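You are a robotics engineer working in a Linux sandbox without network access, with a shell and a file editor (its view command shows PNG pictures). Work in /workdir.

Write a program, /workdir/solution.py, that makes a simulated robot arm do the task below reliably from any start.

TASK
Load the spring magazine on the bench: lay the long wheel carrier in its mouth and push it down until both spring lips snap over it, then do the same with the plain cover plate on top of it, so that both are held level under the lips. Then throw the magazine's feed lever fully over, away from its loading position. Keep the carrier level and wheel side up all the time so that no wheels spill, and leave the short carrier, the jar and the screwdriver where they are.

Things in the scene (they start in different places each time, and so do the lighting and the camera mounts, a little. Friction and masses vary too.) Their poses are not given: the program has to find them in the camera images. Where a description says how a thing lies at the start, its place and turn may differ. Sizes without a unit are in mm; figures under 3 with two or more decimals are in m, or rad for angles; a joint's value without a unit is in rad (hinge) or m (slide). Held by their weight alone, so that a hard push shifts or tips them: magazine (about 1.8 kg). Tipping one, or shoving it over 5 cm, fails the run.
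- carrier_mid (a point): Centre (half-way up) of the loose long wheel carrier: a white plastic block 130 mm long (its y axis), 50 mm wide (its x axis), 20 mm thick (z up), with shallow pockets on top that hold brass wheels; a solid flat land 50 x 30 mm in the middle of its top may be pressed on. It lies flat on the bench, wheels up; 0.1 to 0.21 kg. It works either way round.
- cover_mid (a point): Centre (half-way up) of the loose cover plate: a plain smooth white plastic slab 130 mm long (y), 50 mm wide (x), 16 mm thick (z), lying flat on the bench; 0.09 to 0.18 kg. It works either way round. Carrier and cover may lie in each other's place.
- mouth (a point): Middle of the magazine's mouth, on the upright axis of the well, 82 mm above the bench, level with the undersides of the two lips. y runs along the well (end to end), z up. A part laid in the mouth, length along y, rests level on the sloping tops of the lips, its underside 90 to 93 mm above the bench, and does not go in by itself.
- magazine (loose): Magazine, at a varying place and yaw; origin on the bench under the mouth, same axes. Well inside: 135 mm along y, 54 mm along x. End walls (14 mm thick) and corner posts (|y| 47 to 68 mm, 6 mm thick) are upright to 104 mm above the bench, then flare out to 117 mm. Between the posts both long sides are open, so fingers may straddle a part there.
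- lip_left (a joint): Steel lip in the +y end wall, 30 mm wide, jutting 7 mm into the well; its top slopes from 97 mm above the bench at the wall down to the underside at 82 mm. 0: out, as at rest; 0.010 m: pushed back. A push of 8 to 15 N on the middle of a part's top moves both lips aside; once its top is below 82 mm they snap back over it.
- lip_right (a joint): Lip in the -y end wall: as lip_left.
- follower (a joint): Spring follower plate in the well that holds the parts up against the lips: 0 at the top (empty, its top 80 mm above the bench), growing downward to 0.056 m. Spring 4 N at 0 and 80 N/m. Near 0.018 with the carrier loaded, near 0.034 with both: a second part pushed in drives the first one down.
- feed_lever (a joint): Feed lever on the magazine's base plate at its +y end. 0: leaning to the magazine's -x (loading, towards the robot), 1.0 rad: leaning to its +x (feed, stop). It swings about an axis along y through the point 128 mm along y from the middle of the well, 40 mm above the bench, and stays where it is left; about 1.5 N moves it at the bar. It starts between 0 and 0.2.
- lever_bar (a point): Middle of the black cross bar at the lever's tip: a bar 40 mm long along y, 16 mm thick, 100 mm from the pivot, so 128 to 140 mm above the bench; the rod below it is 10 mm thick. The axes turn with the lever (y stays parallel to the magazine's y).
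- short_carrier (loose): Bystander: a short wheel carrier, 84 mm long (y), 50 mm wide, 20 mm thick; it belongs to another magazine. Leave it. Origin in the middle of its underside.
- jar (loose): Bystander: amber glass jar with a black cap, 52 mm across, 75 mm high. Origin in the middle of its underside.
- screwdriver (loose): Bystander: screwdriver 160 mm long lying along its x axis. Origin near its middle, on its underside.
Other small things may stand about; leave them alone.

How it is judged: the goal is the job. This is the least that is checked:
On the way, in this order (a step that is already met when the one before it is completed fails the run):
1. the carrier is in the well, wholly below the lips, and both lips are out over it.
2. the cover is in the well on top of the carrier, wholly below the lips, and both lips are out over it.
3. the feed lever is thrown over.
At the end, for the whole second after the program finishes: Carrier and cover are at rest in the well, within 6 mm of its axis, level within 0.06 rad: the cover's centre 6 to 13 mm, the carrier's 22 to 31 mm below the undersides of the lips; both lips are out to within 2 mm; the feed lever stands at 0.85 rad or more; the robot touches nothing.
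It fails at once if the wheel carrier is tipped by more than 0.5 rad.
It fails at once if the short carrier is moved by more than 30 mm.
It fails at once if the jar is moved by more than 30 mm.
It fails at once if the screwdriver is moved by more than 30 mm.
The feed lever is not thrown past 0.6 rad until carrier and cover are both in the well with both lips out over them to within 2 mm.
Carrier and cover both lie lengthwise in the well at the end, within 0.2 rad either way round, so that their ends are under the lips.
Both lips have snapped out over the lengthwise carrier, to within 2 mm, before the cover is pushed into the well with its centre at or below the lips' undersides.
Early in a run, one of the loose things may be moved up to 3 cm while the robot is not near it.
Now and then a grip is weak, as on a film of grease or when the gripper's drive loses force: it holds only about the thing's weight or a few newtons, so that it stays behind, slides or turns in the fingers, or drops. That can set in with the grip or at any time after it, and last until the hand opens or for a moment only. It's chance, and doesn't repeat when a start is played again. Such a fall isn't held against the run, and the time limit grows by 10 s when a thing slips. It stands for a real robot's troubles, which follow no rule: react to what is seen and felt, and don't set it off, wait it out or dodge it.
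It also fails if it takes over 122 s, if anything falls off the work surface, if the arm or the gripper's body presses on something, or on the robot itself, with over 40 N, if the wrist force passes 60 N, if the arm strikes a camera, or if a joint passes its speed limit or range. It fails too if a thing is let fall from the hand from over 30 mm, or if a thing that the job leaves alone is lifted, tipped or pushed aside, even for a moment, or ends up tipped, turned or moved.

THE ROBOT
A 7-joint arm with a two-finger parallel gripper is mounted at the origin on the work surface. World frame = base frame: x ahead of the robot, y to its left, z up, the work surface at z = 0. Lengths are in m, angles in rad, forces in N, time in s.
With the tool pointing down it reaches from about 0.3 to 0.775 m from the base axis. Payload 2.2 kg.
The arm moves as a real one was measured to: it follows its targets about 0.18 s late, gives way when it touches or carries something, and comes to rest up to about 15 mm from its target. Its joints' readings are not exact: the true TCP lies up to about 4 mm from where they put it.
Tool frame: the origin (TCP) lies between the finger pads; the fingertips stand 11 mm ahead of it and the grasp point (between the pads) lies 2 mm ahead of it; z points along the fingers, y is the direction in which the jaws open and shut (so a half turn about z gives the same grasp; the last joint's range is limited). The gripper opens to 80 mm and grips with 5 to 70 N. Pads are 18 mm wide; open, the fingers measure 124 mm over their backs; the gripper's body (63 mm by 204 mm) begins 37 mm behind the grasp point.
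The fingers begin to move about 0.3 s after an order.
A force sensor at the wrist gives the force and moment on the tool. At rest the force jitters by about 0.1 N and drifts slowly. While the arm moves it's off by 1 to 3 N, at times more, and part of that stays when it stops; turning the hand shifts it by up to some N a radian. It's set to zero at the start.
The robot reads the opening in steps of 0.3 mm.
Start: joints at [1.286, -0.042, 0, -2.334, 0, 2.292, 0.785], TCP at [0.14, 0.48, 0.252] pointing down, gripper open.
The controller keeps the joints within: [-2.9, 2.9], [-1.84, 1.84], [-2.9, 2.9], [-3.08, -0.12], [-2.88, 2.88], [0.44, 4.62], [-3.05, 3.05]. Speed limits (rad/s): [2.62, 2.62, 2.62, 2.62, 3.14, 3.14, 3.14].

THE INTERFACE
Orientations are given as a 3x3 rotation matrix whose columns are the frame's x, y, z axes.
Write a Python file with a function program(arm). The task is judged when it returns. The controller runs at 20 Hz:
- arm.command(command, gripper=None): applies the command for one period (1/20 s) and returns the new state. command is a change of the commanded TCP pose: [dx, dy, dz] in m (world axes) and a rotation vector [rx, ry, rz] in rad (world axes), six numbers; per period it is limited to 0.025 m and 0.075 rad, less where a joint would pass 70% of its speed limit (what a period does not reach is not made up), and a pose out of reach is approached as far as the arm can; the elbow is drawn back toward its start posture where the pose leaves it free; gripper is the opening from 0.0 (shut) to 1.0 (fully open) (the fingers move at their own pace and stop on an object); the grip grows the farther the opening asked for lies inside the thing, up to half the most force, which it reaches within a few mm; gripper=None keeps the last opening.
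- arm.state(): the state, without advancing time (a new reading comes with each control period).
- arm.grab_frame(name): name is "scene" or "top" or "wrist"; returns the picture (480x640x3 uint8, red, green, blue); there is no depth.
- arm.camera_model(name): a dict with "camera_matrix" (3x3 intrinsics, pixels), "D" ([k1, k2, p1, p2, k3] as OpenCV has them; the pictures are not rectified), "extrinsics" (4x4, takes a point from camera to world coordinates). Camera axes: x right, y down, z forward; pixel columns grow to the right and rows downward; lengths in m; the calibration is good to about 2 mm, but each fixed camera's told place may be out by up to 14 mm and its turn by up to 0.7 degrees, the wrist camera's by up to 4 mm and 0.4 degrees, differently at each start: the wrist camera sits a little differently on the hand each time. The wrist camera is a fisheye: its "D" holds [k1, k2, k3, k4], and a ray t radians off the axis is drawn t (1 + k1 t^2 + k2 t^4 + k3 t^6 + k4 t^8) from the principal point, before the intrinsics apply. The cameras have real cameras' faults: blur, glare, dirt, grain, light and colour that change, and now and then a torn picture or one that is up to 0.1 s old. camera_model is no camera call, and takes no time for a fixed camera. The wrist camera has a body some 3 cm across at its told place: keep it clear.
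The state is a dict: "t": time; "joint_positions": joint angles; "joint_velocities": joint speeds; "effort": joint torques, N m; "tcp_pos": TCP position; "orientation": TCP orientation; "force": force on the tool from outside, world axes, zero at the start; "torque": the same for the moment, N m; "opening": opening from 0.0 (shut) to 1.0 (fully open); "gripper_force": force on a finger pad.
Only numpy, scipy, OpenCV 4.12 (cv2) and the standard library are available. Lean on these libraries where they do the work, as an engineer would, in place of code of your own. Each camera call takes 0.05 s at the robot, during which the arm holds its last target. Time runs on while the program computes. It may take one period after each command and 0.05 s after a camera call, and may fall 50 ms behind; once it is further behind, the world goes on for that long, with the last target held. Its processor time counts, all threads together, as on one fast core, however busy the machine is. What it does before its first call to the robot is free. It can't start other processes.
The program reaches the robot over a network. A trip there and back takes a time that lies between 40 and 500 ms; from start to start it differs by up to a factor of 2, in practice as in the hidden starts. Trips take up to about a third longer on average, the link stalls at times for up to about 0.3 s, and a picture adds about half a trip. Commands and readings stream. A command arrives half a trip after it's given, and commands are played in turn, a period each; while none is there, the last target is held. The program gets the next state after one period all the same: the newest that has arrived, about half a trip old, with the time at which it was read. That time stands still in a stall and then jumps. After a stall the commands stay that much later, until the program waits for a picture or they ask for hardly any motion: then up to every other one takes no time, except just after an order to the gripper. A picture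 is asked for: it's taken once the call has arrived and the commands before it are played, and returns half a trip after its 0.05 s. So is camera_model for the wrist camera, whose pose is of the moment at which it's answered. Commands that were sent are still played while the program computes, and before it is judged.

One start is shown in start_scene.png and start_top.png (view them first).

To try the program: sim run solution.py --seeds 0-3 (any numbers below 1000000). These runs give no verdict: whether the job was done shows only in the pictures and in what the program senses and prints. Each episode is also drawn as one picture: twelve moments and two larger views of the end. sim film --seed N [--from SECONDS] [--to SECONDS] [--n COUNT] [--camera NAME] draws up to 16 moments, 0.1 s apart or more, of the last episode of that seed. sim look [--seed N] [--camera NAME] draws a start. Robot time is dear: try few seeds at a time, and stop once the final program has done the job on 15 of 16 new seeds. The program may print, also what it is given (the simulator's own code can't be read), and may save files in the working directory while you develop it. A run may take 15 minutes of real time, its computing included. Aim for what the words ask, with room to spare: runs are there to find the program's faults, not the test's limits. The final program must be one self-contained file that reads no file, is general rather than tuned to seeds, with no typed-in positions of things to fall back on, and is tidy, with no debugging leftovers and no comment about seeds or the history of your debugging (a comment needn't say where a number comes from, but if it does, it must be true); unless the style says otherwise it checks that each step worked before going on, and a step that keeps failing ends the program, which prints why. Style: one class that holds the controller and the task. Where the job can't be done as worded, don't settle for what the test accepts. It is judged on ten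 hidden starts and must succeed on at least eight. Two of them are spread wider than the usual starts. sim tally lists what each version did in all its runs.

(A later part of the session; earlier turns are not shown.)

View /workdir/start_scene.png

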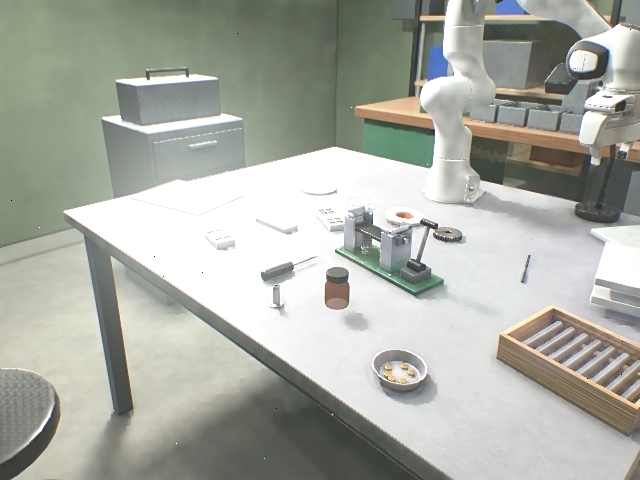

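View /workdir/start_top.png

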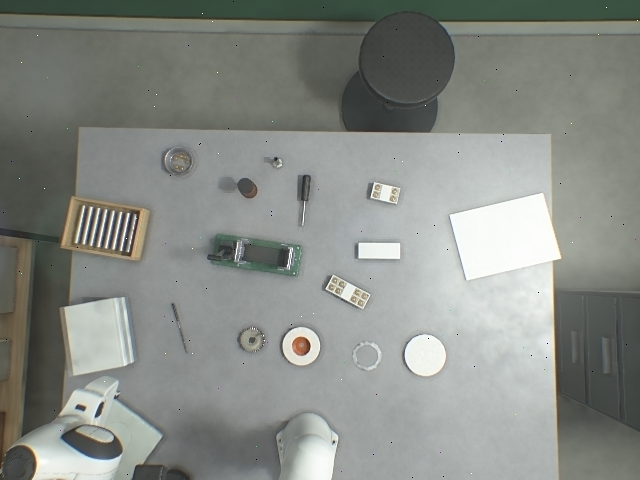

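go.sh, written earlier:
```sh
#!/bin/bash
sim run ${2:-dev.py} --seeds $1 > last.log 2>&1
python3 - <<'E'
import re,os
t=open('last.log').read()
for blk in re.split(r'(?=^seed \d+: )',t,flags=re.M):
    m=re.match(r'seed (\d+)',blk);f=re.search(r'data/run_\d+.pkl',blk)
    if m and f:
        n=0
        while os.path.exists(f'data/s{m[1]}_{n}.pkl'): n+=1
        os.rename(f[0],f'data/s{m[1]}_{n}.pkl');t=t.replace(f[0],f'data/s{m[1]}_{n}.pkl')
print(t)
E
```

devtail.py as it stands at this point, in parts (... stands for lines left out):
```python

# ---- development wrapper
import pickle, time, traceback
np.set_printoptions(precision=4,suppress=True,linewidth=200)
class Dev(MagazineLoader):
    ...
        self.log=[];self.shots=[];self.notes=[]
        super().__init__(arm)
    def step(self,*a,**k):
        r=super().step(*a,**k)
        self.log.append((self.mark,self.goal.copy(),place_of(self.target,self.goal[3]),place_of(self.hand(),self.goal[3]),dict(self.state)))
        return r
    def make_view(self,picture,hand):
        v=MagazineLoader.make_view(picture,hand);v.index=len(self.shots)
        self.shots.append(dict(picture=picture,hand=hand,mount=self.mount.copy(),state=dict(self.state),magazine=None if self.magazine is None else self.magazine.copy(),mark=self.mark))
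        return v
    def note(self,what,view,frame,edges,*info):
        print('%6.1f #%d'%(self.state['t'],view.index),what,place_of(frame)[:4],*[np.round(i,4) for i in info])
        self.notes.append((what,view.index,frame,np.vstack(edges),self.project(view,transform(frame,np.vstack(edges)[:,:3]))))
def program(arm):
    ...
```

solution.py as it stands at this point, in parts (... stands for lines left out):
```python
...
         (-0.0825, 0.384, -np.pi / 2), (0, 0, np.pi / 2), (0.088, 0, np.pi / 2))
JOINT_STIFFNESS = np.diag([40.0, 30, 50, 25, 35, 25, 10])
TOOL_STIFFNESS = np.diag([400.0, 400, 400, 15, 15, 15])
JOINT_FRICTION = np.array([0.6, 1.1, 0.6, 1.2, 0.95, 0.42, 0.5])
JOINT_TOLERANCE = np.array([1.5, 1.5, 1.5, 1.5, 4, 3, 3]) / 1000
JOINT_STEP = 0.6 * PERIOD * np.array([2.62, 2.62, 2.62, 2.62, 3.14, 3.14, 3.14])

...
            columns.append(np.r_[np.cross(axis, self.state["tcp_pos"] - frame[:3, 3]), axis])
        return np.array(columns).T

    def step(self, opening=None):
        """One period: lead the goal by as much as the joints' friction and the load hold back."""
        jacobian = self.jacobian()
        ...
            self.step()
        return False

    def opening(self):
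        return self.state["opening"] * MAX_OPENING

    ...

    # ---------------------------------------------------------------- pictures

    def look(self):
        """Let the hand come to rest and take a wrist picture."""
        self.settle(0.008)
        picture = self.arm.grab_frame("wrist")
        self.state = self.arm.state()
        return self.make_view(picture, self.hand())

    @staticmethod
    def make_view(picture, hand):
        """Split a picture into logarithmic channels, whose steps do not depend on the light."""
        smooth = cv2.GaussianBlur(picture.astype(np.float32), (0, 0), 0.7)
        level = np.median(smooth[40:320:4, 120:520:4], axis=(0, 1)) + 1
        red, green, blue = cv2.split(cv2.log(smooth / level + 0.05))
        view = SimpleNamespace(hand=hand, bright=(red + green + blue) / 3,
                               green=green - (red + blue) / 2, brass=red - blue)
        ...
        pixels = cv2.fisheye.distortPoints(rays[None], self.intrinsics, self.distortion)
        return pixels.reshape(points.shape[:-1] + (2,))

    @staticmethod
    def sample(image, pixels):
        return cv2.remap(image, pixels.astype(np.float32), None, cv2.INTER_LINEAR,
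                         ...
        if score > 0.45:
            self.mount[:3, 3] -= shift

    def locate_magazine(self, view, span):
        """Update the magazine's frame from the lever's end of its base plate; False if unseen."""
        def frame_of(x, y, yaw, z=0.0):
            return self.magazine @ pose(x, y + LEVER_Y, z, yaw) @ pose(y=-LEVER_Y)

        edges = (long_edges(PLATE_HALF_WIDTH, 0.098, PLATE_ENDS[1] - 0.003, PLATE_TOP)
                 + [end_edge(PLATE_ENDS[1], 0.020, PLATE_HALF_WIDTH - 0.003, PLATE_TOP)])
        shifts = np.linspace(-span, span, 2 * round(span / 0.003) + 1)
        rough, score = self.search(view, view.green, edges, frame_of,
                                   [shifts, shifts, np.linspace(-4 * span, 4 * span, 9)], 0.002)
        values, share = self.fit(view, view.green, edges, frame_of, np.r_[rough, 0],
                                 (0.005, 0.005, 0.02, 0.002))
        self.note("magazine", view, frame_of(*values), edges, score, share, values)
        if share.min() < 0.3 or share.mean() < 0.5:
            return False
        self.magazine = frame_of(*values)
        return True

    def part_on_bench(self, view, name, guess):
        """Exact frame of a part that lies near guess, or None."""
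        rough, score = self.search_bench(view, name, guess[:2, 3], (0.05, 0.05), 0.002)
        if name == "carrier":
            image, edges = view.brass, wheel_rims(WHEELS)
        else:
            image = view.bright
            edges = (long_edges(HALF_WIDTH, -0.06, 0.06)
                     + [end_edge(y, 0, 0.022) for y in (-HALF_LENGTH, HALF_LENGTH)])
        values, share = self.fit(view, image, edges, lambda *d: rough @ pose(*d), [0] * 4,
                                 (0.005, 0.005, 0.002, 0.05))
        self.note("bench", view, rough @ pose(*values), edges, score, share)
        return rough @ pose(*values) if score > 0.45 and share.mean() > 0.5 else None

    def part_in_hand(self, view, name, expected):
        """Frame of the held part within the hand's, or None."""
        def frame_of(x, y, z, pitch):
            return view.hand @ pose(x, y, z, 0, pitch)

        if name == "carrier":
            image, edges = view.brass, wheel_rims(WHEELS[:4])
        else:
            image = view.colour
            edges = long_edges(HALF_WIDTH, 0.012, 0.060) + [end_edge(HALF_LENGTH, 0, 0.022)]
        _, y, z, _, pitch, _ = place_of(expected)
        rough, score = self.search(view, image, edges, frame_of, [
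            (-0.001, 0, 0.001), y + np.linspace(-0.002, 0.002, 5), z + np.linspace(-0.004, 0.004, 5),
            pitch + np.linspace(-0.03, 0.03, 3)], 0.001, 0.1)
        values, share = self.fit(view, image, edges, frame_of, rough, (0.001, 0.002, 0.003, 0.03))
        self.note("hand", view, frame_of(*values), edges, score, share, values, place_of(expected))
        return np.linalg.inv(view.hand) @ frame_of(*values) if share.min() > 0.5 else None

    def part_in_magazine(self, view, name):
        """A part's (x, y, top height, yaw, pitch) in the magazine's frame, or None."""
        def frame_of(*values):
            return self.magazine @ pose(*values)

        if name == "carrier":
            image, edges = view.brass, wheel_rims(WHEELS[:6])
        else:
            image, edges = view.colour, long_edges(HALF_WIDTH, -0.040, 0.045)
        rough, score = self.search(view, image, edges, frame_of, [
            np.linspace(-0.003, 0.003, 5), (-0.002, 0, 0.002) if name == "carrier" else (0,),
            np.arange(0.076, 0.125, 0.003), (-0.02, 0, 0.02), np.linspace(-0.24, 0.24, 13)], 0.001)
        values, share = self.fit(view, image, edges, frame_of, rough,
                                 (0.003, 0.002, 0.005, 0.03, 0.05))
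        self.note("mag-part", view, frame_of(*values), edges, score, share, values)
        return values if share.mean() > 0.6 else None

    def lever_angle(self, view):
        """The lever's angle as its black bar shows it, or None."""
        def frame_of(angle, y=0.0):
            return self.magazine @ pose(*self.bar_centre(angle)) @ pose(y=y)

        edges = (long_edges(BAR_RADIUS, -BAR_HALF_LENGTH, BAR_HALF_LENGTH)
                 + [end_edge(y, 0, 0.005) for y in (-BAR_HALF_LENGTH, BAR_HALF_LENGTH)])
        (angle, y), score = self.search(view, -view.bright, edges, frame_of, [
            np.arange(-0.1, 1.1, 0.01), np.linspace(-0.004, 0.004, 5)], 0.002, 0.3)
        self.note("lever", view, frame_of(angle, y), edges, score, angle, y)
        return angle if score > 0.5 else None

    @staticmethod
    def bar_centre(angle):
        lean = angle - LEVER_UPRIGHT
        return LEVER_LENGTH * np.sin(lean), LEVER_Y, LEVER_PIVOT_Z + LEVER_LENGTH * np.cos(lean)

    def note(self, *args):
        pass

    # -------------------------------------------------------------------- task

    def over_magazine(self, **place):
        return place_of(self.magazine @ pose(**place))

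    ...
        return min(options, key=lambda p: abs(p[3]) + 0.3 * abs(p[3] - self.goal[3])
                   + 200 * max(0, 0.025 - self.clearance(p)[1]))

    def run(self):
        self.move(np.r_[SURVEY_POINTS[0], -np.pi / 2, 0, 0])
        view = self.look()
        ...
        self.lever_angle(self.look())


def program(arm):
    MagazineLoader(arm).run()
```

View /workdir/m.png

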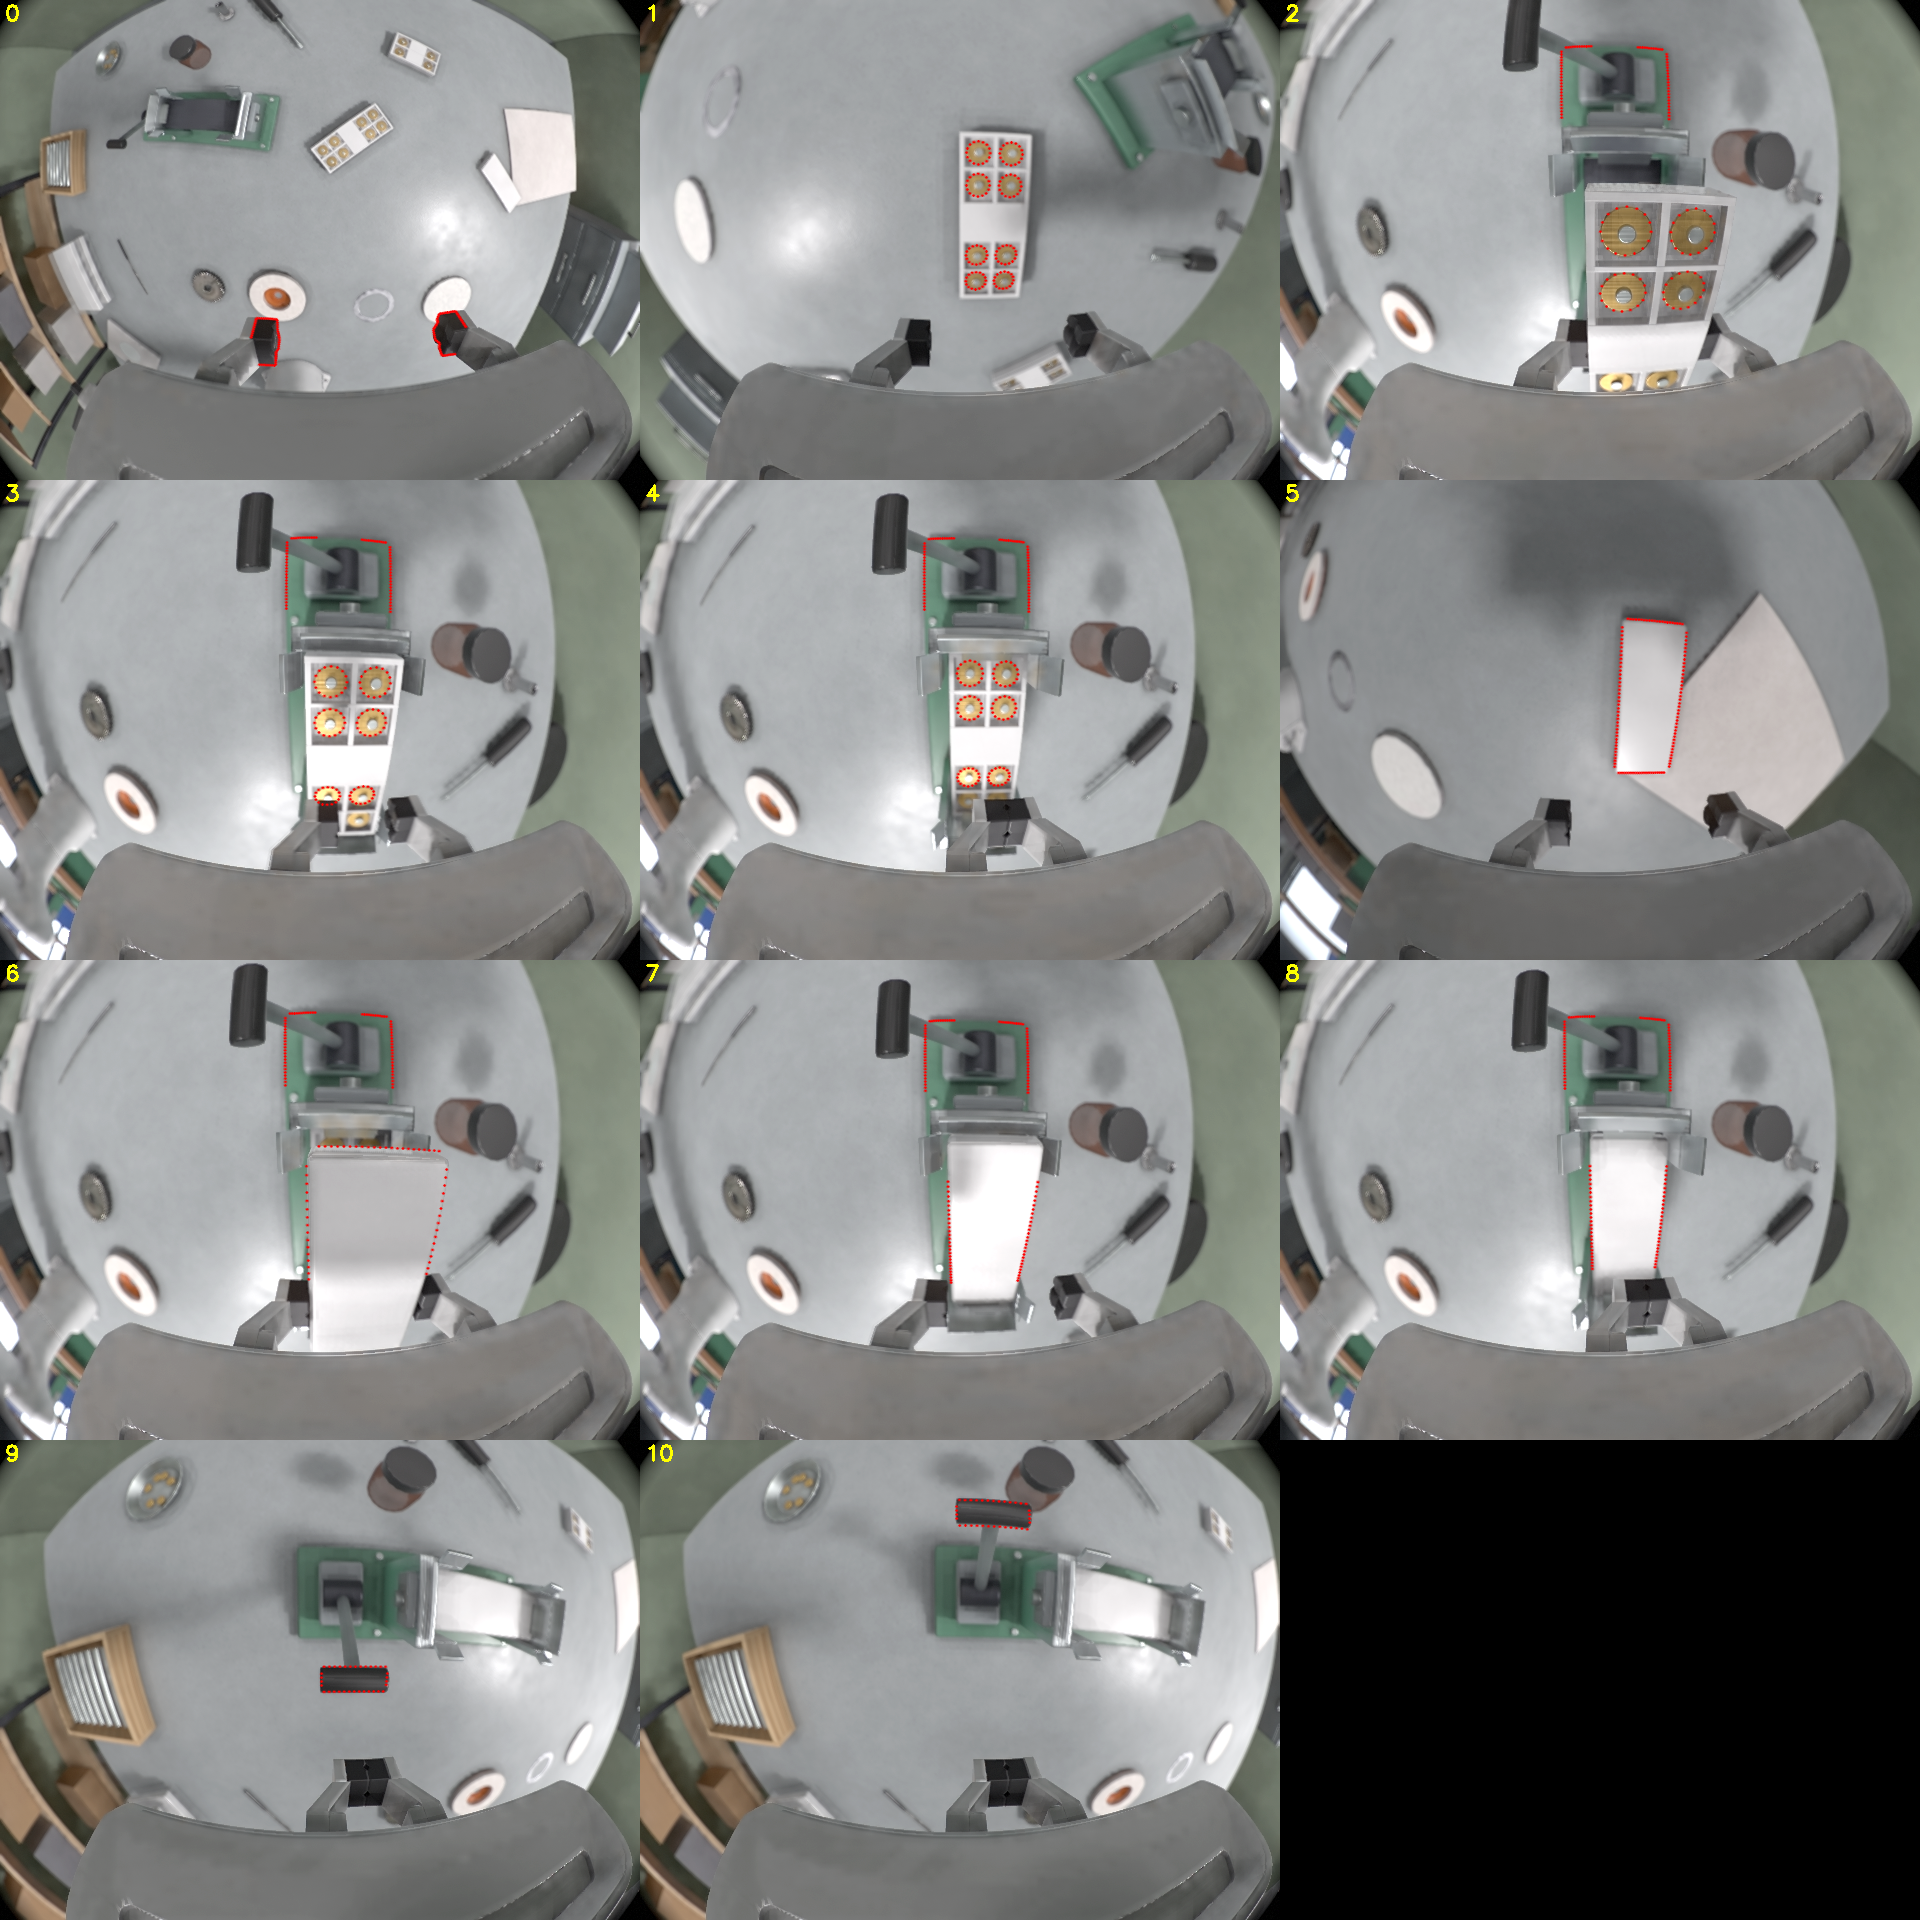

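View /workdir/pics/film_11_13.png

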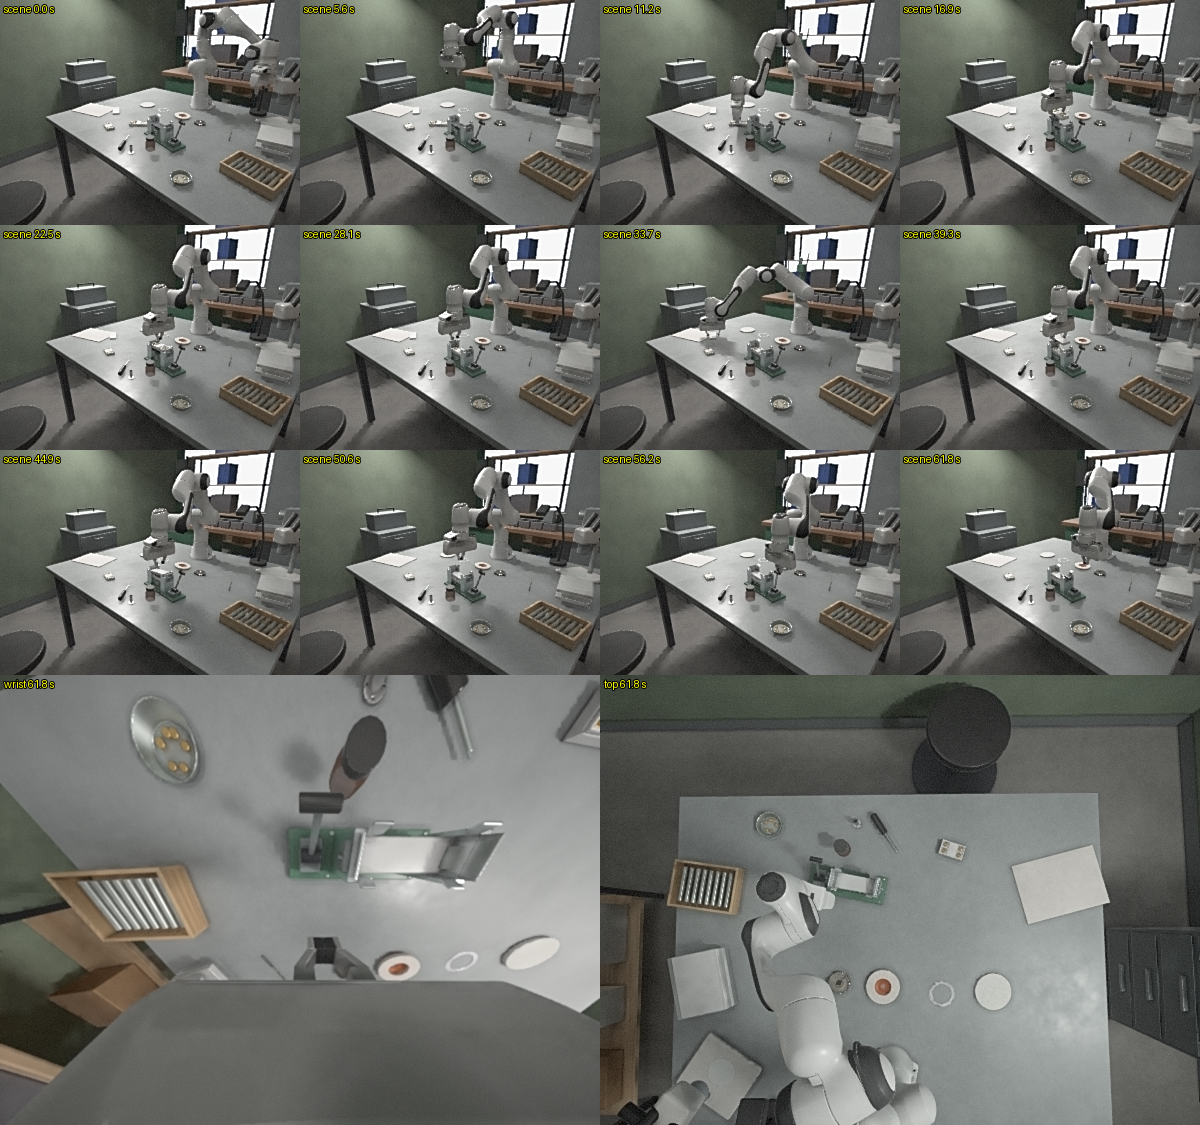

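```bash
cd /workdir; cp solution.py v1.py; python3 - <<'EOF'
s=open('solution.py').read()
def between(a,b,new):
    global s
    i=s.index(a);j=s.index(b,i);s=s[:i]+new+s[j:]
s=s.replace('''JOINT_FRICTION = np.array([0.6, 1.1, 0.6, 1.2, 0.95, 0.42, 0.5])
JOINT_TOLERANCE = np.array([1.5, 1.5, 1.5, 1.5, 4, 3, 3]) / 1000''','''JOINT_FRICTION = np.array([0.5, 1.05, 0.5, 1.1, 0.8, 0.40, 0.48])
JOINT_TOLERANCE = np.array([1.5, 1.5, 2, 1.5, 6, 3, 3]) / 1000''')
between('    def step(self','    def opening(self)','''    def step(self, opening=None, brake=False):
        """One period: lead the goal by as much as the joints' friction and the load hold back.

        With brake, the friction is left to stop the arm.
        """
        jacobian = self.jacobian()
        inverse = np.linalg.pinv(jacobian)
        torque = jacobian[:3].T @ self.load
        if not brake:
            torque += JOINT_FRICTION * np.clip(inverse @ self.gap() / JOINT_TOLERANCE, -1, 1)
        stiffness = JOINT_STIFFNESS + jacobian.T @ TOOL_STIFFNESS @ jacobian
        self.lead += 0.5 * (jacobian @ np.linalg.solve(stiffness, torque) + self.trim - self.lead)
        change = difference(displaced(pose(*self.goal), self.lead), self.target)
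        change /= max(1, np.linalg.norm(change[:3]) / 0.0245, np.linalg.norm(change[3:]) / 0.074,
                      np.max(np.abs(inverse @ change) / JOINT_STEP))
        self.target = displaced(self.target, change)
        self.state = self.arm.command(change, None if opening is None else opening / MAX_OPENING)

    def move(self, *places, speed=0.42):
        """Take the goal through places, rounding the corners."""
        origin = self.goal
        legs = np.diff([origin, *places], axis=0)
        length, angle = np.linalg.norm(legs[:, :3], axis=1), np.linalg.norm(legs[:, 3:], axis=1)
        durations = PERIOD + np.max([1.5 * length / speed, np.sqrt(7 * length), 1.2 * angle,
                                     np.sqrt(1.5 * angle)], axis=0)
        overlaps = 0.4 * np.minimum(durations[:-1], durations[1:])
        starts = np.r_[0, np.cumsum(durations[:-1] - overlaps)]
        for t in np.arange(PERIOD, starts[-1] + durations[-1] + PERIOD, PERIOD):
            u = np.clip((t - starts) / durations, 0, 1)
            self.goal = origin + (u * u * (3 - 2 * u)) @ legs
            self.trim *= 0.9
            self.step()

    def joint_speed(self):
        return np.abs(self.state["joint_velocities"]).max()

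    def near_goal(self, tolerance, axes=(1, 1, 1)):
        gap = self.gap()
        return (np.linalg.norm(gap[:3] * axes) < tolerance
                and np.linalg.norm(gap[3:]) < 8 * tolerance)

    def settle(self, tolerance=0.0015, timeout=2.5, axes=(1, 1, 1)):
        """Wait until the hand is still and within tolerance of its goal along the given axes."""
        for _ in range(round(timeout / PERIOD)):
            if self.joint_speed() < 0.035 and self.near_goal(tolerance, axes):
                return True
            if self.joint_speed() < 0.015 and self.near_goal(0.008):
                self.trim += 0.06 * self.gap() * np.r_[axes, 1, 1, 1]
            self.step()
        return False

''')
between('    def look(self)','    @staticmethod\n    def make_view','''    def look(self):
        """Stop the hand near its goal and take a wrist picture."""
        self.wait_for(lambda: self.near_goal(0.008), 2.0)
        for _ in range(TRIES):
            for _ in range(7):
                self.step(brake=True)
            picture = self.arm.grab_frame("wrist")
            self.state = self.arm.state()
            if self.joint_speed() < 0.012:
                break
        return self.make_view(picture, self.hand())

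''')
between('    def locate_magazine','    def lever_angle','''    def locate_magazine(self, view, span):
        """Update the magazine's frame from its base plate, seen from over the mouth."""
        def frame_of(x, y, yaw, z=0.0):
            return self.magazine @ pose(x, y + LEVER_Y, z, yaw) @ pose(y=-LEVER_Y)

        edges = (long_edges(PLATE_HALF_WIDTH, 0.098, PLATE_ENDS[1] - 0.003, PLATE_TOP)
                 + [end_edge(PLATE_ENDS[1], 0.020, PLATE_HALF_WIDTH - 0.003, PLATE_TOP)])
        beside_well = long_edges(PLATE_HALF_WIDTH, -0.060, 0.015, PLATE_TOP)[:1]
        shifts = np.linspace(-span, span, 2 * round(span / 0.003) + 1)
        rough, score = self.search(view, view.green, edges, frame_of,
                                   [shifts, shifts, np.linspace(-4 * span, 4 * span, 9)], 0.002)
        values, share = self.fit(view, view.green, edges + beside_well, frame_of, np.r_[rough, 0],
                                 (0.005, 0.005, 0.02, 0.001))
        self.note("magazine", view, frame_of(*values), edges + beside_well, score, share, values)
        if share[:3].min() < 0.3 or share[:3].mean() < 0.55:
            return False
        self.magazine = frame_of(*values)
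        return True

    def part_on_bench(self, view, name, guess):
        """Exact frame of a part that lies near guess, or None."""
        rough, score = self.search_bench(view, name, guess[:2, 3], (0.05, 0.05), 0.002)
        if name == "carrier":
            image, edges = view.brass, wheel_rims(WHEELS)
        else:
            image = view.bright
            edges = (long_edges(HALF_WIDTH, -0.06, 0.06)
                     + [end_edge(y, 0, 0.022) for y in (-HALF_LENGTH, HALF_LENGTH)])
        values, share = self.fit(view, image, edges, lambda *d: rough @ pose(*d), [0] * 4,
                                 (0.005, 0.005, 0.002, 0.05))
        self.note("bench", view, rough @ pose(*values), edges, score, share)
        found = score > 0.5 and np.mean(share > 0.45) >= 0.75
        return rough @ pose(*values) if found else None

    def part_in_hand(self, view, name, expected):
        """Frame of the held part within the hand's: near the expected one, slipped, or None."""
        top = expected[2, 3]

        def frame_of(x, y, sink, pitch):
            return view.hand @ pose(pitch=pitch) @ pose(x, y, -sink) @ expected

        if name == "carrier":
            image, edges = view.brass, wheel_rims(WHEELS[:4])
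        else:
            image = view.colour
            edges = (long_edges(HALF_WIDTH, 0.012, 0.060)
                     + [end_edge(HALF_LENGTH, 0, 0.022, z) for z in (0, -THICKNESS[name])])
        unmoved = [(-0.001, 0, 0.001), np.linspace(-0.003, 0.003, 7),
                   np.linspace(-0.004, 0.004, 5), (-0.02, 0, 0.02)]
        slipped = [(0,), np.linspace(-0.009, 0.009, 13), np.arange(-0.004, top + FINGERTIP, 0.0015),
                   np.linspace(-0.5, 0.5, 41)]
        for grids in (unmoved, slipped):
            rough, score = self.search(view, image, edges, frame_of, grids, 0.0008, 0.1)
            values, share = self.fit(view, image, edges, frame_of, rough,
                                     (0.001, 0.002, 0.003, 0.03))
            self.note("hand", view, frame_of(*values), edges, score, share, values)
            if share[:2].min() > 0.55 and share[2:].max() > 0.55:
                return np.linalg.inv(view.hand) @ frame_of(*values)
        return None

    def part_on_magazine(self, view, name):
        """Place of a part in the magazine's frame: in the well, propped on its rim, or None."""
        def frame_of(*place):
            return self.magazine @ pose(*place)

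        def propped(x, y, yaw, slope):
            z = FLARE_TOP + THICKNESS[name] - (0.078 - np.abs(y)) * np.tan(slope)
            return x, y, z, yaw, slope * np.sign(y)

        if name == "carrier":
            image, edges = view.brass, wheel_rims(WHEELS)
        else:
            image = view.colour
            edges = (long_edges(HALF_WIDTH, -0.045, 0.045)
                     + [end_edge(y, 0, 0.022) for y in (-HALF_LENGTH, HALF_LENGTH)])
        in_well = [(-0.002, 0, 0.002), (-0.002, 0, 0.002), np.arange(0.076, 0.122, 0.003),
                   (-0.02, 0, 0.02), np.linspace(-0.2, 0.2, 11)]
        on_rim = [np.linspace(-0.012, 0.012, 9), np.linspace(-0.03, 0.03, 20),
                  np.linspace(-0.2, 0.2, 11), np.linspace(0, 0.45, 7)]
        for grids, spell, reach in ((in_well, lambda *place: place, 0.001), (on_rim, propped, 0.002)):
            rough, score = self.search(view, image, edges, lambda *v: frame_of(*spell(*v)),
                                       grids, reach)
            place, share = self.fit(view, image, edges, frame_of, np.r_[spell(*rough), 0],
                                    (0.003, 0.003, 0.005, 0.03, 0.05, 0.01))
            self.note("mag-part", view, frame_of(*place), edges, score, share, place)
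            if share[:2].min() > 0.6 and share.mean() > 0.62:
                return place
        return None

''')
between('    def run(self)','def program(arm)','''    def holding(self):
        return abs(self.opening() - 2 * HALF_WIDTH) < 0.004

    def open_to(self, opening):
        self.step(opening)
        self.wait_for(lambda: abs(self.opening() - opening) < 0.006, 2.5)

    def travel(self, place):
        """Go to a place, passing over everything on the way."""
        route = [at_height(self.goal, SAFE_HEIGHT)] if self.goal[2] < SAFE_HEIGHT else []
        if place[2] < SAFE_HEIGHT:
            route.append(at_height(place, SAFE_HEIGHT))
        self.move(*route, place)

    def survey(self, kinds):
        """Look over the bench, from several points if need be, until all kinds are found."""
        missing = list(kinds)
        for point in SURVEY_POINTS:
            self.step(MAX_OPENING)
            self.travel(np.r_[point, -np.pi / 2, 0, 0])
            view = self.look()
            if self.magazine is None:
                self.calibrate_mount(view)
            for kind in list(missing):
                frame, score = self.search_bench(view, kind, *WORK_AREA)
                self.note("survey " + kind, view, frame, long_edges(0.025, -0.065, 0.065), score)
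                if kind == "magazine" and score > 0.35:
                    self.magazine = frame
                elif score > 0.62:
                    self.parts[kind] = frame
                else:
                    continue
                missing.remove(kind)
            if not missing:
                return True
        return False

    def find_on_bench(self, name):
        """Hover over a part on the bench and return its exact frame, or None."""
        for _ in range(2):
            if name not in self.parts and not self.survey([name]):
                return None
            guess = self.parts.pop(name)
            grasp = self.grasp_place(guess)
            self.step(STRADDLE)
            for back, height in ((0.02, 0.12), (0.07, 0.14)):
                spot = at_height(place_of(pose(*grasp) @ pose(y=-back), grasp[3]), height)
                self.travel(spot)
                part = self.part_on_bench(self.look(), name, guess)
                if part is not None:
                    return part
        return None

    def grasp(self, part, place):
        """Lower the hand to a place and grip.  Returns the part's frame in the hand's, or None."""
        self.move(at_height(place, place[2] + 0.035), speed=0.15)
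        self.settle(0.003, axes=(1, 1, 0))
        self.move(place, speed=0.06)
        self.settle(timeout=1.5)
        for _ in range(2):
            self.step(2 * HALF_WIDTH - 0.012)
            if self.wait_for(lambda: self.state["gripper_force"] > 20, 2.0) and self.holding():
                _, y, z, _, pitch, _ = place_of(np.linalg.inv(self.hand()) @ part)
                self.load = np.array([0, 0, PART_WEIGHT])
                return pose(0, y, z, 0, pitch)
            print("no firm grip; opening the hand")
            self.open_to(STRADDLE)
        self.move(at_height(place, SAFE_HEIGHT))
        return None

    def release(self):
        self.open_to(STRADDLE)
        self.load = np.zeros(3)

    def view_mouth(self, span):
        """From over the mouth, update the magazine's frame and return the view."""
        for attempt in range(TRIES):
            before, view = self.magazine, self.look()
            if not self.locate_magazine(view, span):
                span = min(2 * span + 0.01, 0.06)
                self.move(self.over_magazine(x=0.01 * (-1) ** attempt, z=SAFE_HEIGHT))
            elif np.linalg.norm((self.magazine - before)[:2, 3]) > 0.015:
                self.move(self.over_magazine(z=self.goal[2] - self.magazine[2, 3]))
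            else:
                return view
        raise RuntimeError("the magazine cannot be made out from above")

    def lay_in_mouth(self, name, held):
        """Lower the held part onto the lips and let go.  False if it is still in the hand."""
        def hand_place(underside):
            part = self.magazine @ pose(z=underside + THICKNESS[name])
            pitch = place_of(held)[4]
            return place_of(part @ pose(pitch=pitch - np.clip(pitch, -0.25, 0.25))
                            @ np.linalg.inv(held))

        for _ in range(TRIES - 1):
            view = self.view_mouth(0.039)
            if not self.holding():
                break
            held = self.part_in_hand(view, name, held)
            if held is None or abs(place_of(held)[4]) > 0.35:
                print(f"the {name} has shifted too far in the fingers")
                return False
            self.move(hand_place(FLARE_TOP + 0.008), speed=0.08)
            self.settle(timeout=1.5, axes=(1, 1, 0))
            self.move(hand_place(SEAT - 0.001), speed=0.045)
            if self.wait_for(lambda: self.gap()[2] > -0.011, 1.5):
                self.wait_for(lambda: self.gap()[2] > -0.003 or self.joint_speed() < 0.015, 0.6)
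                break
            print(f"the {name} caught on the rim of the mouth")
            self.move(self.over_magazine(z=CARRY_HEIGHT), speed=0.1)
        else:
            return False
        self.release()
        return True

    def put_back(self, place):
        """Set the held part down on the bench, where it settles flat."""
        self.travel(at_height(place, 0.06))
        self.move(place, speed=0.05)
        self.settle(0.004, 1.5)
        self.release()
        self.move(at_height(place, 0.12))

    def inspect(self, name):
        """Rise over the mouth and return the part's place on the magazine, or None."""
        hover = self.over_magazine(z=CARRY_HEIGHT)
        if np.linalg.norm(hover[:2] - self.goal[:2]) > 0.05:
            self.travel(hover)
        else:
            self.move(at_height(self.goal, hover[2]), hover, speed=0.15)
        self.open_to(MAX_OPENING)
        for attempt in range(2):
            if attempt:
                self.move(self.over_magazine(x=0.015, y=-0.015, z=SAFE_HEIGHT))
            view = self.view_mouth(0.006)
            place = self.part_on_magazine(view, name)
            if place is None:
                continue
            if name == "cover" and place[2] < SEAT and self.wheels_show(view):
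                return None
            return place
        return None

    def wheels_show(self, view):
        """Whether the loaded carrier lies bare."""
        shifts = (-0.002, 0, 0.002)
        return self.search(view, view.brass, wheel_rims(WHEELS),
                           lambda x, y: self.magazine @ pose(x, y, LIP_UNDERSIDE),
                           [shifts, shifts])[1] > 0.4

    def press(self, top):
        """With the shut fingers, push the middle of a part's top to well below the lips."""
        self.open_to(0.0)
        self.move(self.over_magazine(z=top + FINGERTIP + 0.007), speed=0.08)
        self.settle(axes=(1, 1, 0))
        bottom = self.over_magazine(z=LIP_UNDERSIDE - 0.009 + FINGERTIP)
        idle = self.state["force"][2]
        for _ in range(round(6 / PERIOD)):
            if self.hand()[2, 3] < bottom[2] + 0.004 or self.state["force"][2] - idle > 28:
                break
            self.goal = at_height(bottom, max(bottom[2], self.goal[2] - 0.035 * PERIOD))
            if self.goal[2] == bottom[2]:
                self.load[2] = max(-22, self.load[2] - 6 * PERIOD)
            self.step()
        self.load = np.zeros(3)

    def load_part(self, name):
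        """Work on a part, going by where it is seen to be, until the lips hold it."""
        place = origin = None
        for _ in range(3 * TRIES):
            if place is not None:
                x, y, top, yaw, pitch, _ = place
                if abs(top - LIP_UNDERSIDE) < 0.006 and abs(pitch) < 0.08:
                    return
                high_end = top - THICKNESS[name] + HALF_LENGTH * abs(pitch)
                if high_end < FLARE_TOP - 0.005 and np.hypot(x, y) < 0.01 and abs(yaw) < 0.1:
                    self.press(top)
                    place = self.inspect(name)
                    continue
                print(f"the {name} lies askew on the magazine; taking it again")
                part = self.magazine @ pose(*place)
                grasp = place_of(part @ pose(z=GRASP_HEIGHT - THICKNESS[name]))
                grasp[4:] = np.clip(pitch, -0.2, 0.2), 0
                self.step(STRADDLE)
            else:
                part = self.find_on_bench(name)
                if part is None:
                    print(f"the {name} is not on the bench")
                    place = self.inspect(name) if origin is not None else None
                    if place is None:
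                        raise RuntimeError(f"the {name} cannot be found")
                    continue
                grasp = origin = self.grasp_place(part)
                self.note("clearance", None, None, None, self.clearance(grasp))

            held = self.grasp(part, grasp)
            if held is None:
                if place is None:
                    self.parts[name] = part
                continue
            height = CARRY_HEIGHT if place is None else SAFE_HEIGHT
            self.move(at_height(grasp, height), self.over_magazine(z=height))
            if self.lay_in_mouth(name, held):
                place = self.inspect(name)
            else:
                self.put_back(origin)
                self.parts[name], place = pose(*origin), None
        raise RuntimeError(f"the {name} does not go under the lips")

    def throw_lever(self):
        """Push the lever's bar along its arc to the stop with the edge of the shut fingers."""
        def behind(angle, gap=0.0):
            x, y, z = self.bar_centre(angle)
            return self.over_magazine(x=x - BAR_RADIUS - PAD_HALF_WIDTH - gap, y=y,
                                      z=z - BAR_RADIUS + FINGERTIP, yaw=-np.pi / 2)

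        overlook = at_height(behind(0, 0.015), SAFE_HEIGHT)
        self.step(0.0)
        self.travel(overlook)
        for _ in range(TRIES - 1):
            self.move(behind(0, 0.015), speed=0.1)
            self.settle(0.003)
            self.move(behind(0))
            self.load = 1.5 * self.magazine[:3, 0]
            for angle in np.linspace(0, 1, 40):
                self.goal = behind(angle)
                self.step()
            self.move(behind(1, -0.003))
            self.settle(0.003, 1.2)
            self.load = np.zeros(3)
            self.move(behind(1, 0.025), overlook, speed=0.25)
            angle = self.lever_angle(self.look())
            if angle is not None and angle > 0.92:
                return
        raise RuntimeError("the feed lever is not seen at its stop")

    def run(self):
        try:
            self.survey(["magazine", *THICKNESS])
            if self.magazine is None:
                raise RuntimeError("the magazine cannot be found")
            for name in THICKNESS:
                self.load_part(name)
                print(f"the {name} is under the lips")
            self.throw_lever()
            print("the feed lever is thrown; done")
        except RuntimeError as reason:
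            print(f"giving up: {reason}")


''')
open('solution.py','w').write(s)
t=open('devtail.py').read()
t=t.replace("""        print('%6.1f #%d'""","""        if view is None: return print(what,np.round(info,3))
        print('%6.1f #%d'""")
t=t.replace("        r=super().step(*a,**k)\n","""        r=super().step(*a,**k)
        f=sys._getframe(1)
        while f.f_code.co_name in ('move','settle','wait_for','travel','open_to','step'): f=f.f_back
        self.mark=f.f_code.co_name
""").replace("import pickle,","import sys, pickle,")
open('devtail.py','w').write(t)
EOF
cat solution.py devtail.py > dev.py; ./go.sh 7,9,25,18
```

```text
seed 7: ran (70.32 s, 0.69 s of it while the program computed)
  peaks (forces smoothed over 0.04 s; joint_speed as a share of its limit): {'wrist_N': 11.36, 'joint_speed': 0.58}
  printed:
       5.8 #0 mount [ 0.483  -0.08    0.3436 -1.5888] 0.9067 [-0.001   0.001   0.0002]
       5.8 #0 survey magazine [ 0.616   0.049   0.     -0.2094] 0.7043
       5.8 #0 survey carrier [ 0.427  -0.332   0.02    1.1519] 0.87
       5.8 #0 survey cover [ 0.55   -0.434   0.016   0.8029] 0.8656
      11.7 #1 bench [ 0.4365 -0.3264  0.0185  1.1623] 0.9709 [0.875  0.875  0.8125 0.875  1.     1.     0.875  0.75  ]
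    clearance [[0.212 0.327]]
      19.6 #2 magazine [ 0.6177  0.0547  0.0009 -0.2192] 0.5181 [0.9565 1.     0.5833 1.    ] [ 0.0017  0.0059 -0.0098  0.0009]
      19.6 #2 hand [ 0.6167  0.0502  0.1607 -0.2065] 0.9993 [1.     0.9375 1.     0.75  ] [ 0.0004  0.0011 -0.0043 -0.0521]
      26.1 #3 magazine [ 0.6173  0.0546  0.0009 -0.2211] 0.5617 [0.8696 1.     0.75   1.    ] [-0.0001 -0.0002 -0.0019  0.    ]
      26.1 #3 mag-part [ 0.6171  0.0547  0.1136 -0.2162] 0.764 [1.     1.     1.     0.8125 0.5    0.4375 0.6875 0.5   ] [-0.0002  0.0001  0.1126  0.0049  0.0161 -0.0495]
      33.1 #4 magazine [ 0.6173  0.0544  0.0012 -0.221 ] 0.5703 [0.8696 1.     0.75   1.    ] [ 0.     -0.0001  0.0001  0.0002]
      33.1 #4 mag-part [ 0.6188  0.0535  0.082  -0.2218] 0.8262 [1.     1.     0.9375 1.     0.9375 0.625  1.     1.    ] [ 0.0016 -0.0006  0.0808 -0.0007 -0.0119 -0.0288]
    the carrier is under the lips
      36.9 #5 bench [ 0.5528 -0.4254  0.0167  0.8392] 0.847 [1.     1.     0.2727 1.    ]
    clearance [[0.281 0.341]]
      45.1 #6 magazine [ 0.6174  0.0545  0.0007 -0.2213] 0.58 [0.8696 1.     0.75   1.    ] [ 0.0001  0.0001 -0.0003 -0.0005]
      45.1 #6 hand [ 0.6182  0.0606  0.1513 -0.223 ] 0.8679 [0.8125 0.75   0.8636 0.8182] [0.0001 0.0035 0.0033 0.0641]
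      51.2 #7 magazine [ 0.6174  0.0547  0.0008 -0.2213] 0.5607 [0.8696 1.     0.6667 1.    ] [-0.      0.0002  0.      0.0001]
      51.2 #7 mag-part [ 0.6173  0.0544  0.1094 -0.2258] 0.9117 [1.     0.8333 1.     1.    ] [-0.     -0.0003  0.1086 -0.0045 -0.2168 -0.0048]
      58.1 #8 magazine [ 0.6174  0.0548  0.0009 -0.2212] 0.5592 [0.8696 1.     0.625  1.    ] [-0.      0.0001  0.0001  0.0001]
      58.1 #8 mag-part [ 0.6185  0.0552  0.0807 -0.2181] 0.7492 [1.     0.8333 0.8182 1.    ] [ 0.001   0.0007  0.0798  0.0031  0.0242 -0.0539]
    the cover is under the lips
      68.8 #9 lever [ 0.6923  0.1691  0.1286 -0.2212] 0.9948 1.0 0.0
    the feed lever is thrown; done
    data/s7_0.pkl
seed 9: ran (68.76 s, 0.84 s of it while the program computed)
  peaks (forces smoothed over 0.04 s; joint_speed as a share of its limit): {'wrist_N': 11.19, 'joint_speed': 0.45}
  printed:
       6.2 #0 mount [ 0.483  -0.0826  0.3436 -1.5889] 0.7735 [0.0015 0.001  0.0002]
       6.2 #0 survey magazine [0.694  0.109  0.     0.1047] 0.4362
       6.2 #0 survey carrier [ 0.502  -0.239   0.02    1.0123] 0.9242
       6.2 #0 survey cover [ 0.598  -0.095   0.016   0.3142] 0.982
      11.2 #1 bench [ 0.5066 -0.232   0.0173  1.0306] 0.9647 [0.6875 0.8125 0.75   0.6875 0.9375 0.8125 0.75   0.625 ]
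    clearance [[0.194 0.313]]
      19.6 #2 magazine [0.6899 0.1167 0.0025 0.1038] 0.4135 [0.7826 1.     0.5    1.    ] [-0.0031  0.0081 -0.0009  0.0025]
      19.6 #2 hand [0.6942 0.1113 0.1591 0.1033] 0.9893 [1.     0.875  0.9375 1.    ] [ 0.0003  0.0013 -0.0041  0.0057]
      26.0 #3 magazine [0.6899 0.1165 0.0033 0.1052] 0.4245 [0.6522 1.     0.5    1.    ] [-0.0002 -0.0002  0.0014  0.0008]
      26.0 #3 mag-part [0.6893 0.1158 0.1127 0.0926] 0.8605 [1.     1.     0.9375 0.875  1.     1.     1.     0.875 ] [-0.0007 -0.0006  0.1094 -0.0126 -0.0236  0.0063]
      33.1 #4 magazine [0.69   0.1164 0.0036 0.1051] 0.4241 [0.6522 1.     0.5    1.    ] [ 0.     -0.0001 -0.0001  0.0003]
      33.1 #4 mag-part [0.6917 0.1159 0.0824 0.1064] 0.7956 [1.     0.9375 0.9375 0.9375 1.     0.9375 1.     0.9375] [ 0.0017 -0.0007  0.0788  0.0012 -0.0069 -0.0027]
    the carrier is under the lips
      36.5 #5 bench [ 0.5959 -0.0889  0.0174  0.3089] 0.9821 [1.     1.     1.     0.9545]
    clearance [[0.043 0.101]]
      43.4 #6 magazine [0.69   0.1164 0.0032 0.1047] 0.4175 [0.6522 1.     0.5417 1.    ] [ 0.0001  0.     -0.0004 -0.0003]
      43.4 #6 hand [0.6896 0.118  0.1542 0.1045] 0.8678 [1.     0.4375 0.4545 0.9545] [-0.0001 -0.0004  0.005   0.0729]
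      43.4 #6 hand [0.6897 0.117  0.1571 0.1046] 0.8771 [0.9375 0.75   0.6364 0.5909] [-0.0001 -0.0013  0.0021  0.0032]
      48.3 #7 magazine [0.6899 0.1164 0.0033 0.1042] 0.398 [0.6087 1.     0.5    0.92  ] [-0.0001 -0.     -0.0005  0.    ]
      48.3 #7 mag-part [0.6908 0.1167 0.1083 0.1025] 0.7575 [1.     1.     0.9545 0.8182] [ 0.001   0.0002  0.105  -0.0017  0.1659 -0.0013]
      55.6 #8 magazine [0.69   0.1166 0.0033 0.105 ] 0.3556 [0.6957 0.9565 0.5    1.    ] [0.     0.0002 0.0009 0.    ]
      55.6 #8 mag-part [0.6909 0.1186 0.0819 0.1043] 0.6542 [1.     1.     0.7273 1.    ] [ 0.0012  0.0019  0.0786 -0.0007  0.0186 -0.0041]
    the cover is under the lips
      67.2 #9 lever [0.7242 0.2489 0.131  0.105 ] 0.7261 1.0 0.0
    the feed lever is thrown; done
    data/s9_0.pkl
seed 25: ran (83.93 s, 0.95 s of it while the program computed)
  peaks (forces smoothed over 0.04 s; joint_speed as a share of its limit): {'wrist_N': 7.57, 'joint_speed': 0.58}
  printed:
       6.8 #0 mount [ 0.4815 -0.0788  0.3433 -1.5889] 0.8345 [-0.0023 -0.0005  0.    ]
       6.8 #0 survey magazine [ 0.598   0.058   0.     -0.1571] 0.651
       6.8 #0 survey carrier [ 0.553  -0.113   0.02   -0.2443] 0.9848
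       6.8 #0 survey cover [ 0.382  -0.41    0.016   1.1519] 0.94
      11.5 #1 bench [ 0.5536 -0.1068  0.0196 -0.2333] 0.9965 [0.875  0.625  0.8125 1.     1.     1.     0.875  0.875 ]
    clearance [[0.038 0.134]]
      25.1 #2 magazine [ 0.5959  0.0621  0.0019 -0.1385] 0.5652 [0.7826 1.     0.875  1.    ] [-0.0051  0.0037  0.0186  0.0019]
      25.1 #2 hand [ 0.598   0.0566  0.1566 -0.1738] 0.9995 [1.     0.9375 0.6875 0.5   ] [ 0.0008 -0.0015 -0.0026 -0.018 ]
      31.0 #3 magazine [ 0.5955  0.0614  0.0014 -0.1388] 0.6311 [0.7826 1.     1.     1.    ] [-0.0002 -0.0007 -0.0003 -0.0005]
      31.0 #3 mag-part [ 0.5954  0.0605  0.1128 -0.1514] 0.8806 [0.9375 0.75   0.625  0.6875 0.5    0.5    0.5625 0.6875] [ 0.     -0.0009  0.1114 -0.0126 -0.0091 -0.0005]
      38.5 #4 magazine [ 0.5956  0.0615  0.0016 -0.139 ] 0.6516 [0.7826 1.     0.9583 1.    ] [ 0.0001  0.0001 -0.0001  0.0002]
      38.5 #4 mag-part [ 0.5973  0.0601  0.0829 -0.1337] 0.908 [0.875  0.875  0.6875 0.875  0.875  0.9375 0.875  0.9375] [ 0.0019 -0.0011  0.0813  0.0053  0.0077  0.0012]
    the carrier is under the lips
      42.7 #5 bench [ 0.3734 -0.3885  0.0168  1.178 ] 0.9868 [1. 1. 1. 1.]
    clearance [[0.296 0.414]]
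      51.7 #6 magazine [ 0.5958  0.0608  0.0017 -0.1392] 0.6365 [0.7826 1.     0.9583 1.    ] [ 0.0003 -0.0007 -0.0003  0.0001]
      51.7 #6 hand [ 0.5966  0.0586  0.1519 -0.1395] 0.9244 [0.875  0.6875 0.9091 0.8636] [ 0.0002 -0.0017  0.0044  0.0877]
      59.2 #7 magazine [ 0.5957  0.0613  0.0021 -0.1377] 0.6422 [0.7826 1.     0.9583 1.    ] [-0.0004  0.0005  0.0015  0.0004]
      59.2 #7 mag-part [ 0.5963  0.0609  0.1076 -0.1472] 0.9695 [1.  0.5 1.  1. ] [ 0.0007 -0.0003  0.1055 -0.0095 -0.1162 -0.0009]
      59.2 #7 mag-part [ 0.5959  0.0587  0.1061 -0.1286] 0.9367 [1.  0.2 1.  1. ] [ 0.0006 -0.0025  0.1041  0.0091 -0.3506 -0.0012]
      61.2 #8 magazine [ 0.596   0.0605  0.0015 -0.1385] 0.6082 [0.7826 1.     1.     1.    ] [ 0.0005 -0.0008 -0.0008 -0.0006]
      61.2 #8 mag-part [ 0.5967  0.06    0.1082 -0.1452] 0.9871 [1.     0.9333 1.     1.    ] [ 0.0008 -0.0004  0.1067 -0.0068 -0.0918 -0.0034]
      71.5 #9 magazine [ 0.5956  0.0614  0.0019 -0.1383] 0.6287 [0.7826 1.     0.9167 1.    ] [-0.0005  0.0008  0.0002  0.0004]
      71.5 #9 mag-part [ 0.5971  0.0619  0.0814 -0.1389] 0.8042 [1.     1.     0.7273 0.7273] [ 0.0014  0.0008  0.0795 -0.0006  0.0205 -0.0486]
    the cover is under the lips
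      82.4 #10 lever [ 0.6616  0.1814  0.1291 -0.1383] 0.8776 1.01 0.0
    the feed lever is thrown; done
    data/s25_0.pkl
seed 18: ran (75.92 s, 0.8 s of it while the program computed)
  peaks (forces smoothed over 0.04 s; joint_speed as a share of its limit): {'wrist_N': 9.73, 'joint_speed': 0.44}
  printed:
       6.7 #0 mount [ 0.4806 -0.0812  0.3453 -1.5889] 0.6375 [ 0.0002 -0.0012  0.002 ]
       6.7 #0 survey magazine [ 0.535   0.145   0.     -0.3142] 0.4029
       6.7 #0 survey carrier [ 0.586  -0.362   0.02   -0.8029] 0.8972
       6.7 #0 survey cover [ 0.508  -0.143   0.016  -0.6632] 0.9847
      10.1 #1 bench [ 0.5846 -0.3559  0.0185 -0.7792] 0.9017 [0.6875 0.8125 0.5625 0.8125 0.75   0.6875 0.6875 0.625 ]
    clearance [[0.305 0.325]]
      21.3 #2 magazine [ 0.5327  0.1546  0.003  -0.3126] 0.4477 [0.8261 1.     0.5    1.    ] [-0.0054  0.0085  0.0016  0.003 ]
      21.3 #2 hand [ 0.534   0.1437  0.1596 -0.3306] 0.9669 [1.     0.6875 0.9375 0.9375] [ 0.0008  0.0005 -0.0046 -0.0155]
      27.6 #3 magazine [ 0.5327  0.1546  0.003  -0.3124] 0.4574 [0.6087 1.     0.5    1.    ] [-0.     -0.      0.0001  0.    ]
      27.6 #3 mag-part [ 0.5318  0.154   0.1171 -0.3211] 0.7876 [0.875  0.8125 0.9375 0.9375 0.6875 0.625  0.625  0.8125] [-0.0007 -0.0009  0.1141 -0.0087  0.1315 -0.1038]
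      34.7 #4 magazine [ 0.5327  0.1544  0.0029 -0.3125] 0.4678 [0.6087 1.     0.5    1.    ] [ 0.     -0.0002 -0.0001 -0.0001]
      34.7 #4 mag-part [ 0.5339  0.1532  0.0821 -0.3135] 0.7111 [1.     1.     0.875  1.     1.     1.     0.9375 1.    ] [ 0.0016 -0.0007  0.0792 -0.001  -0.0064 -0.0072]
    the carrier is under the lips
      40.6 #5 bench [ 0.5093 -0.1376  0.0167 -0.6761] 0.9833 [1. 1. 1. 1.]
    clearance [[0.119 0.098]]
      50.3 #6 magazine [ 0.5327  0.1545  0.0027 -0.3122] 0.4251 [0.6087 1.     0.5    1.    ] [-0.      0.0002  0.0003 -0.0002]
      50.3 #6 hand [ 0.5346  0.1536  0.1562 -0.3181] 0.852 [1.     0.9375 1.     1.    ] [ 0.0007  0.0009  0.     -0.0205]
      55.8 #7 magazine [ 0.5326  0.1544  0.0033 -0.3126] 0.4658 [0.6087 1.     0.5    1.    ] [ 0.     -0.0002 -0.0004  0.0006]
      55.8 #7 mag-part [ 0.5337  0.1546  0.1069 -0.3066] 0.7925 [0.9667 0.9667 0.5909 1.    ] [0.0009 0.0006 0.1037 0.006  0.1436 0.0131]
      63.2 #8 magazine [ 0.5326  0.1544  0.0029 -0.3124] 0.4651 [0.6087 1.     0.4583 1.    ] [-0.0001  0.      0.0002 -0.0004]
      63.2 #8 mag-part [ 0.5337  0.154   0.081  -0.3105] 0.6588 [1.     0.9    0.5909 1.    ] [ 0.0012 -0.      0.0781  0.002   0.037  -0.0059]
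    the cover is under the lips
      74.4 #9 lever [ 0.6178  0.2593  0.1301 -0.3124] 0.9726 1.01 -0.002
    the feed lever is thrown; done
    data/s18_0.pkl
seed 7 drawn, picture: /workdir/pics/film_15_7.png
seed 9 drawn, picture: /workdir/pics/film_15_9.png
seed 18 drawn, picture: /workdir/pics/film_15_18.png
seed 25 drawn, picture: /workdir/pics/film_15_25.png
4 run
```

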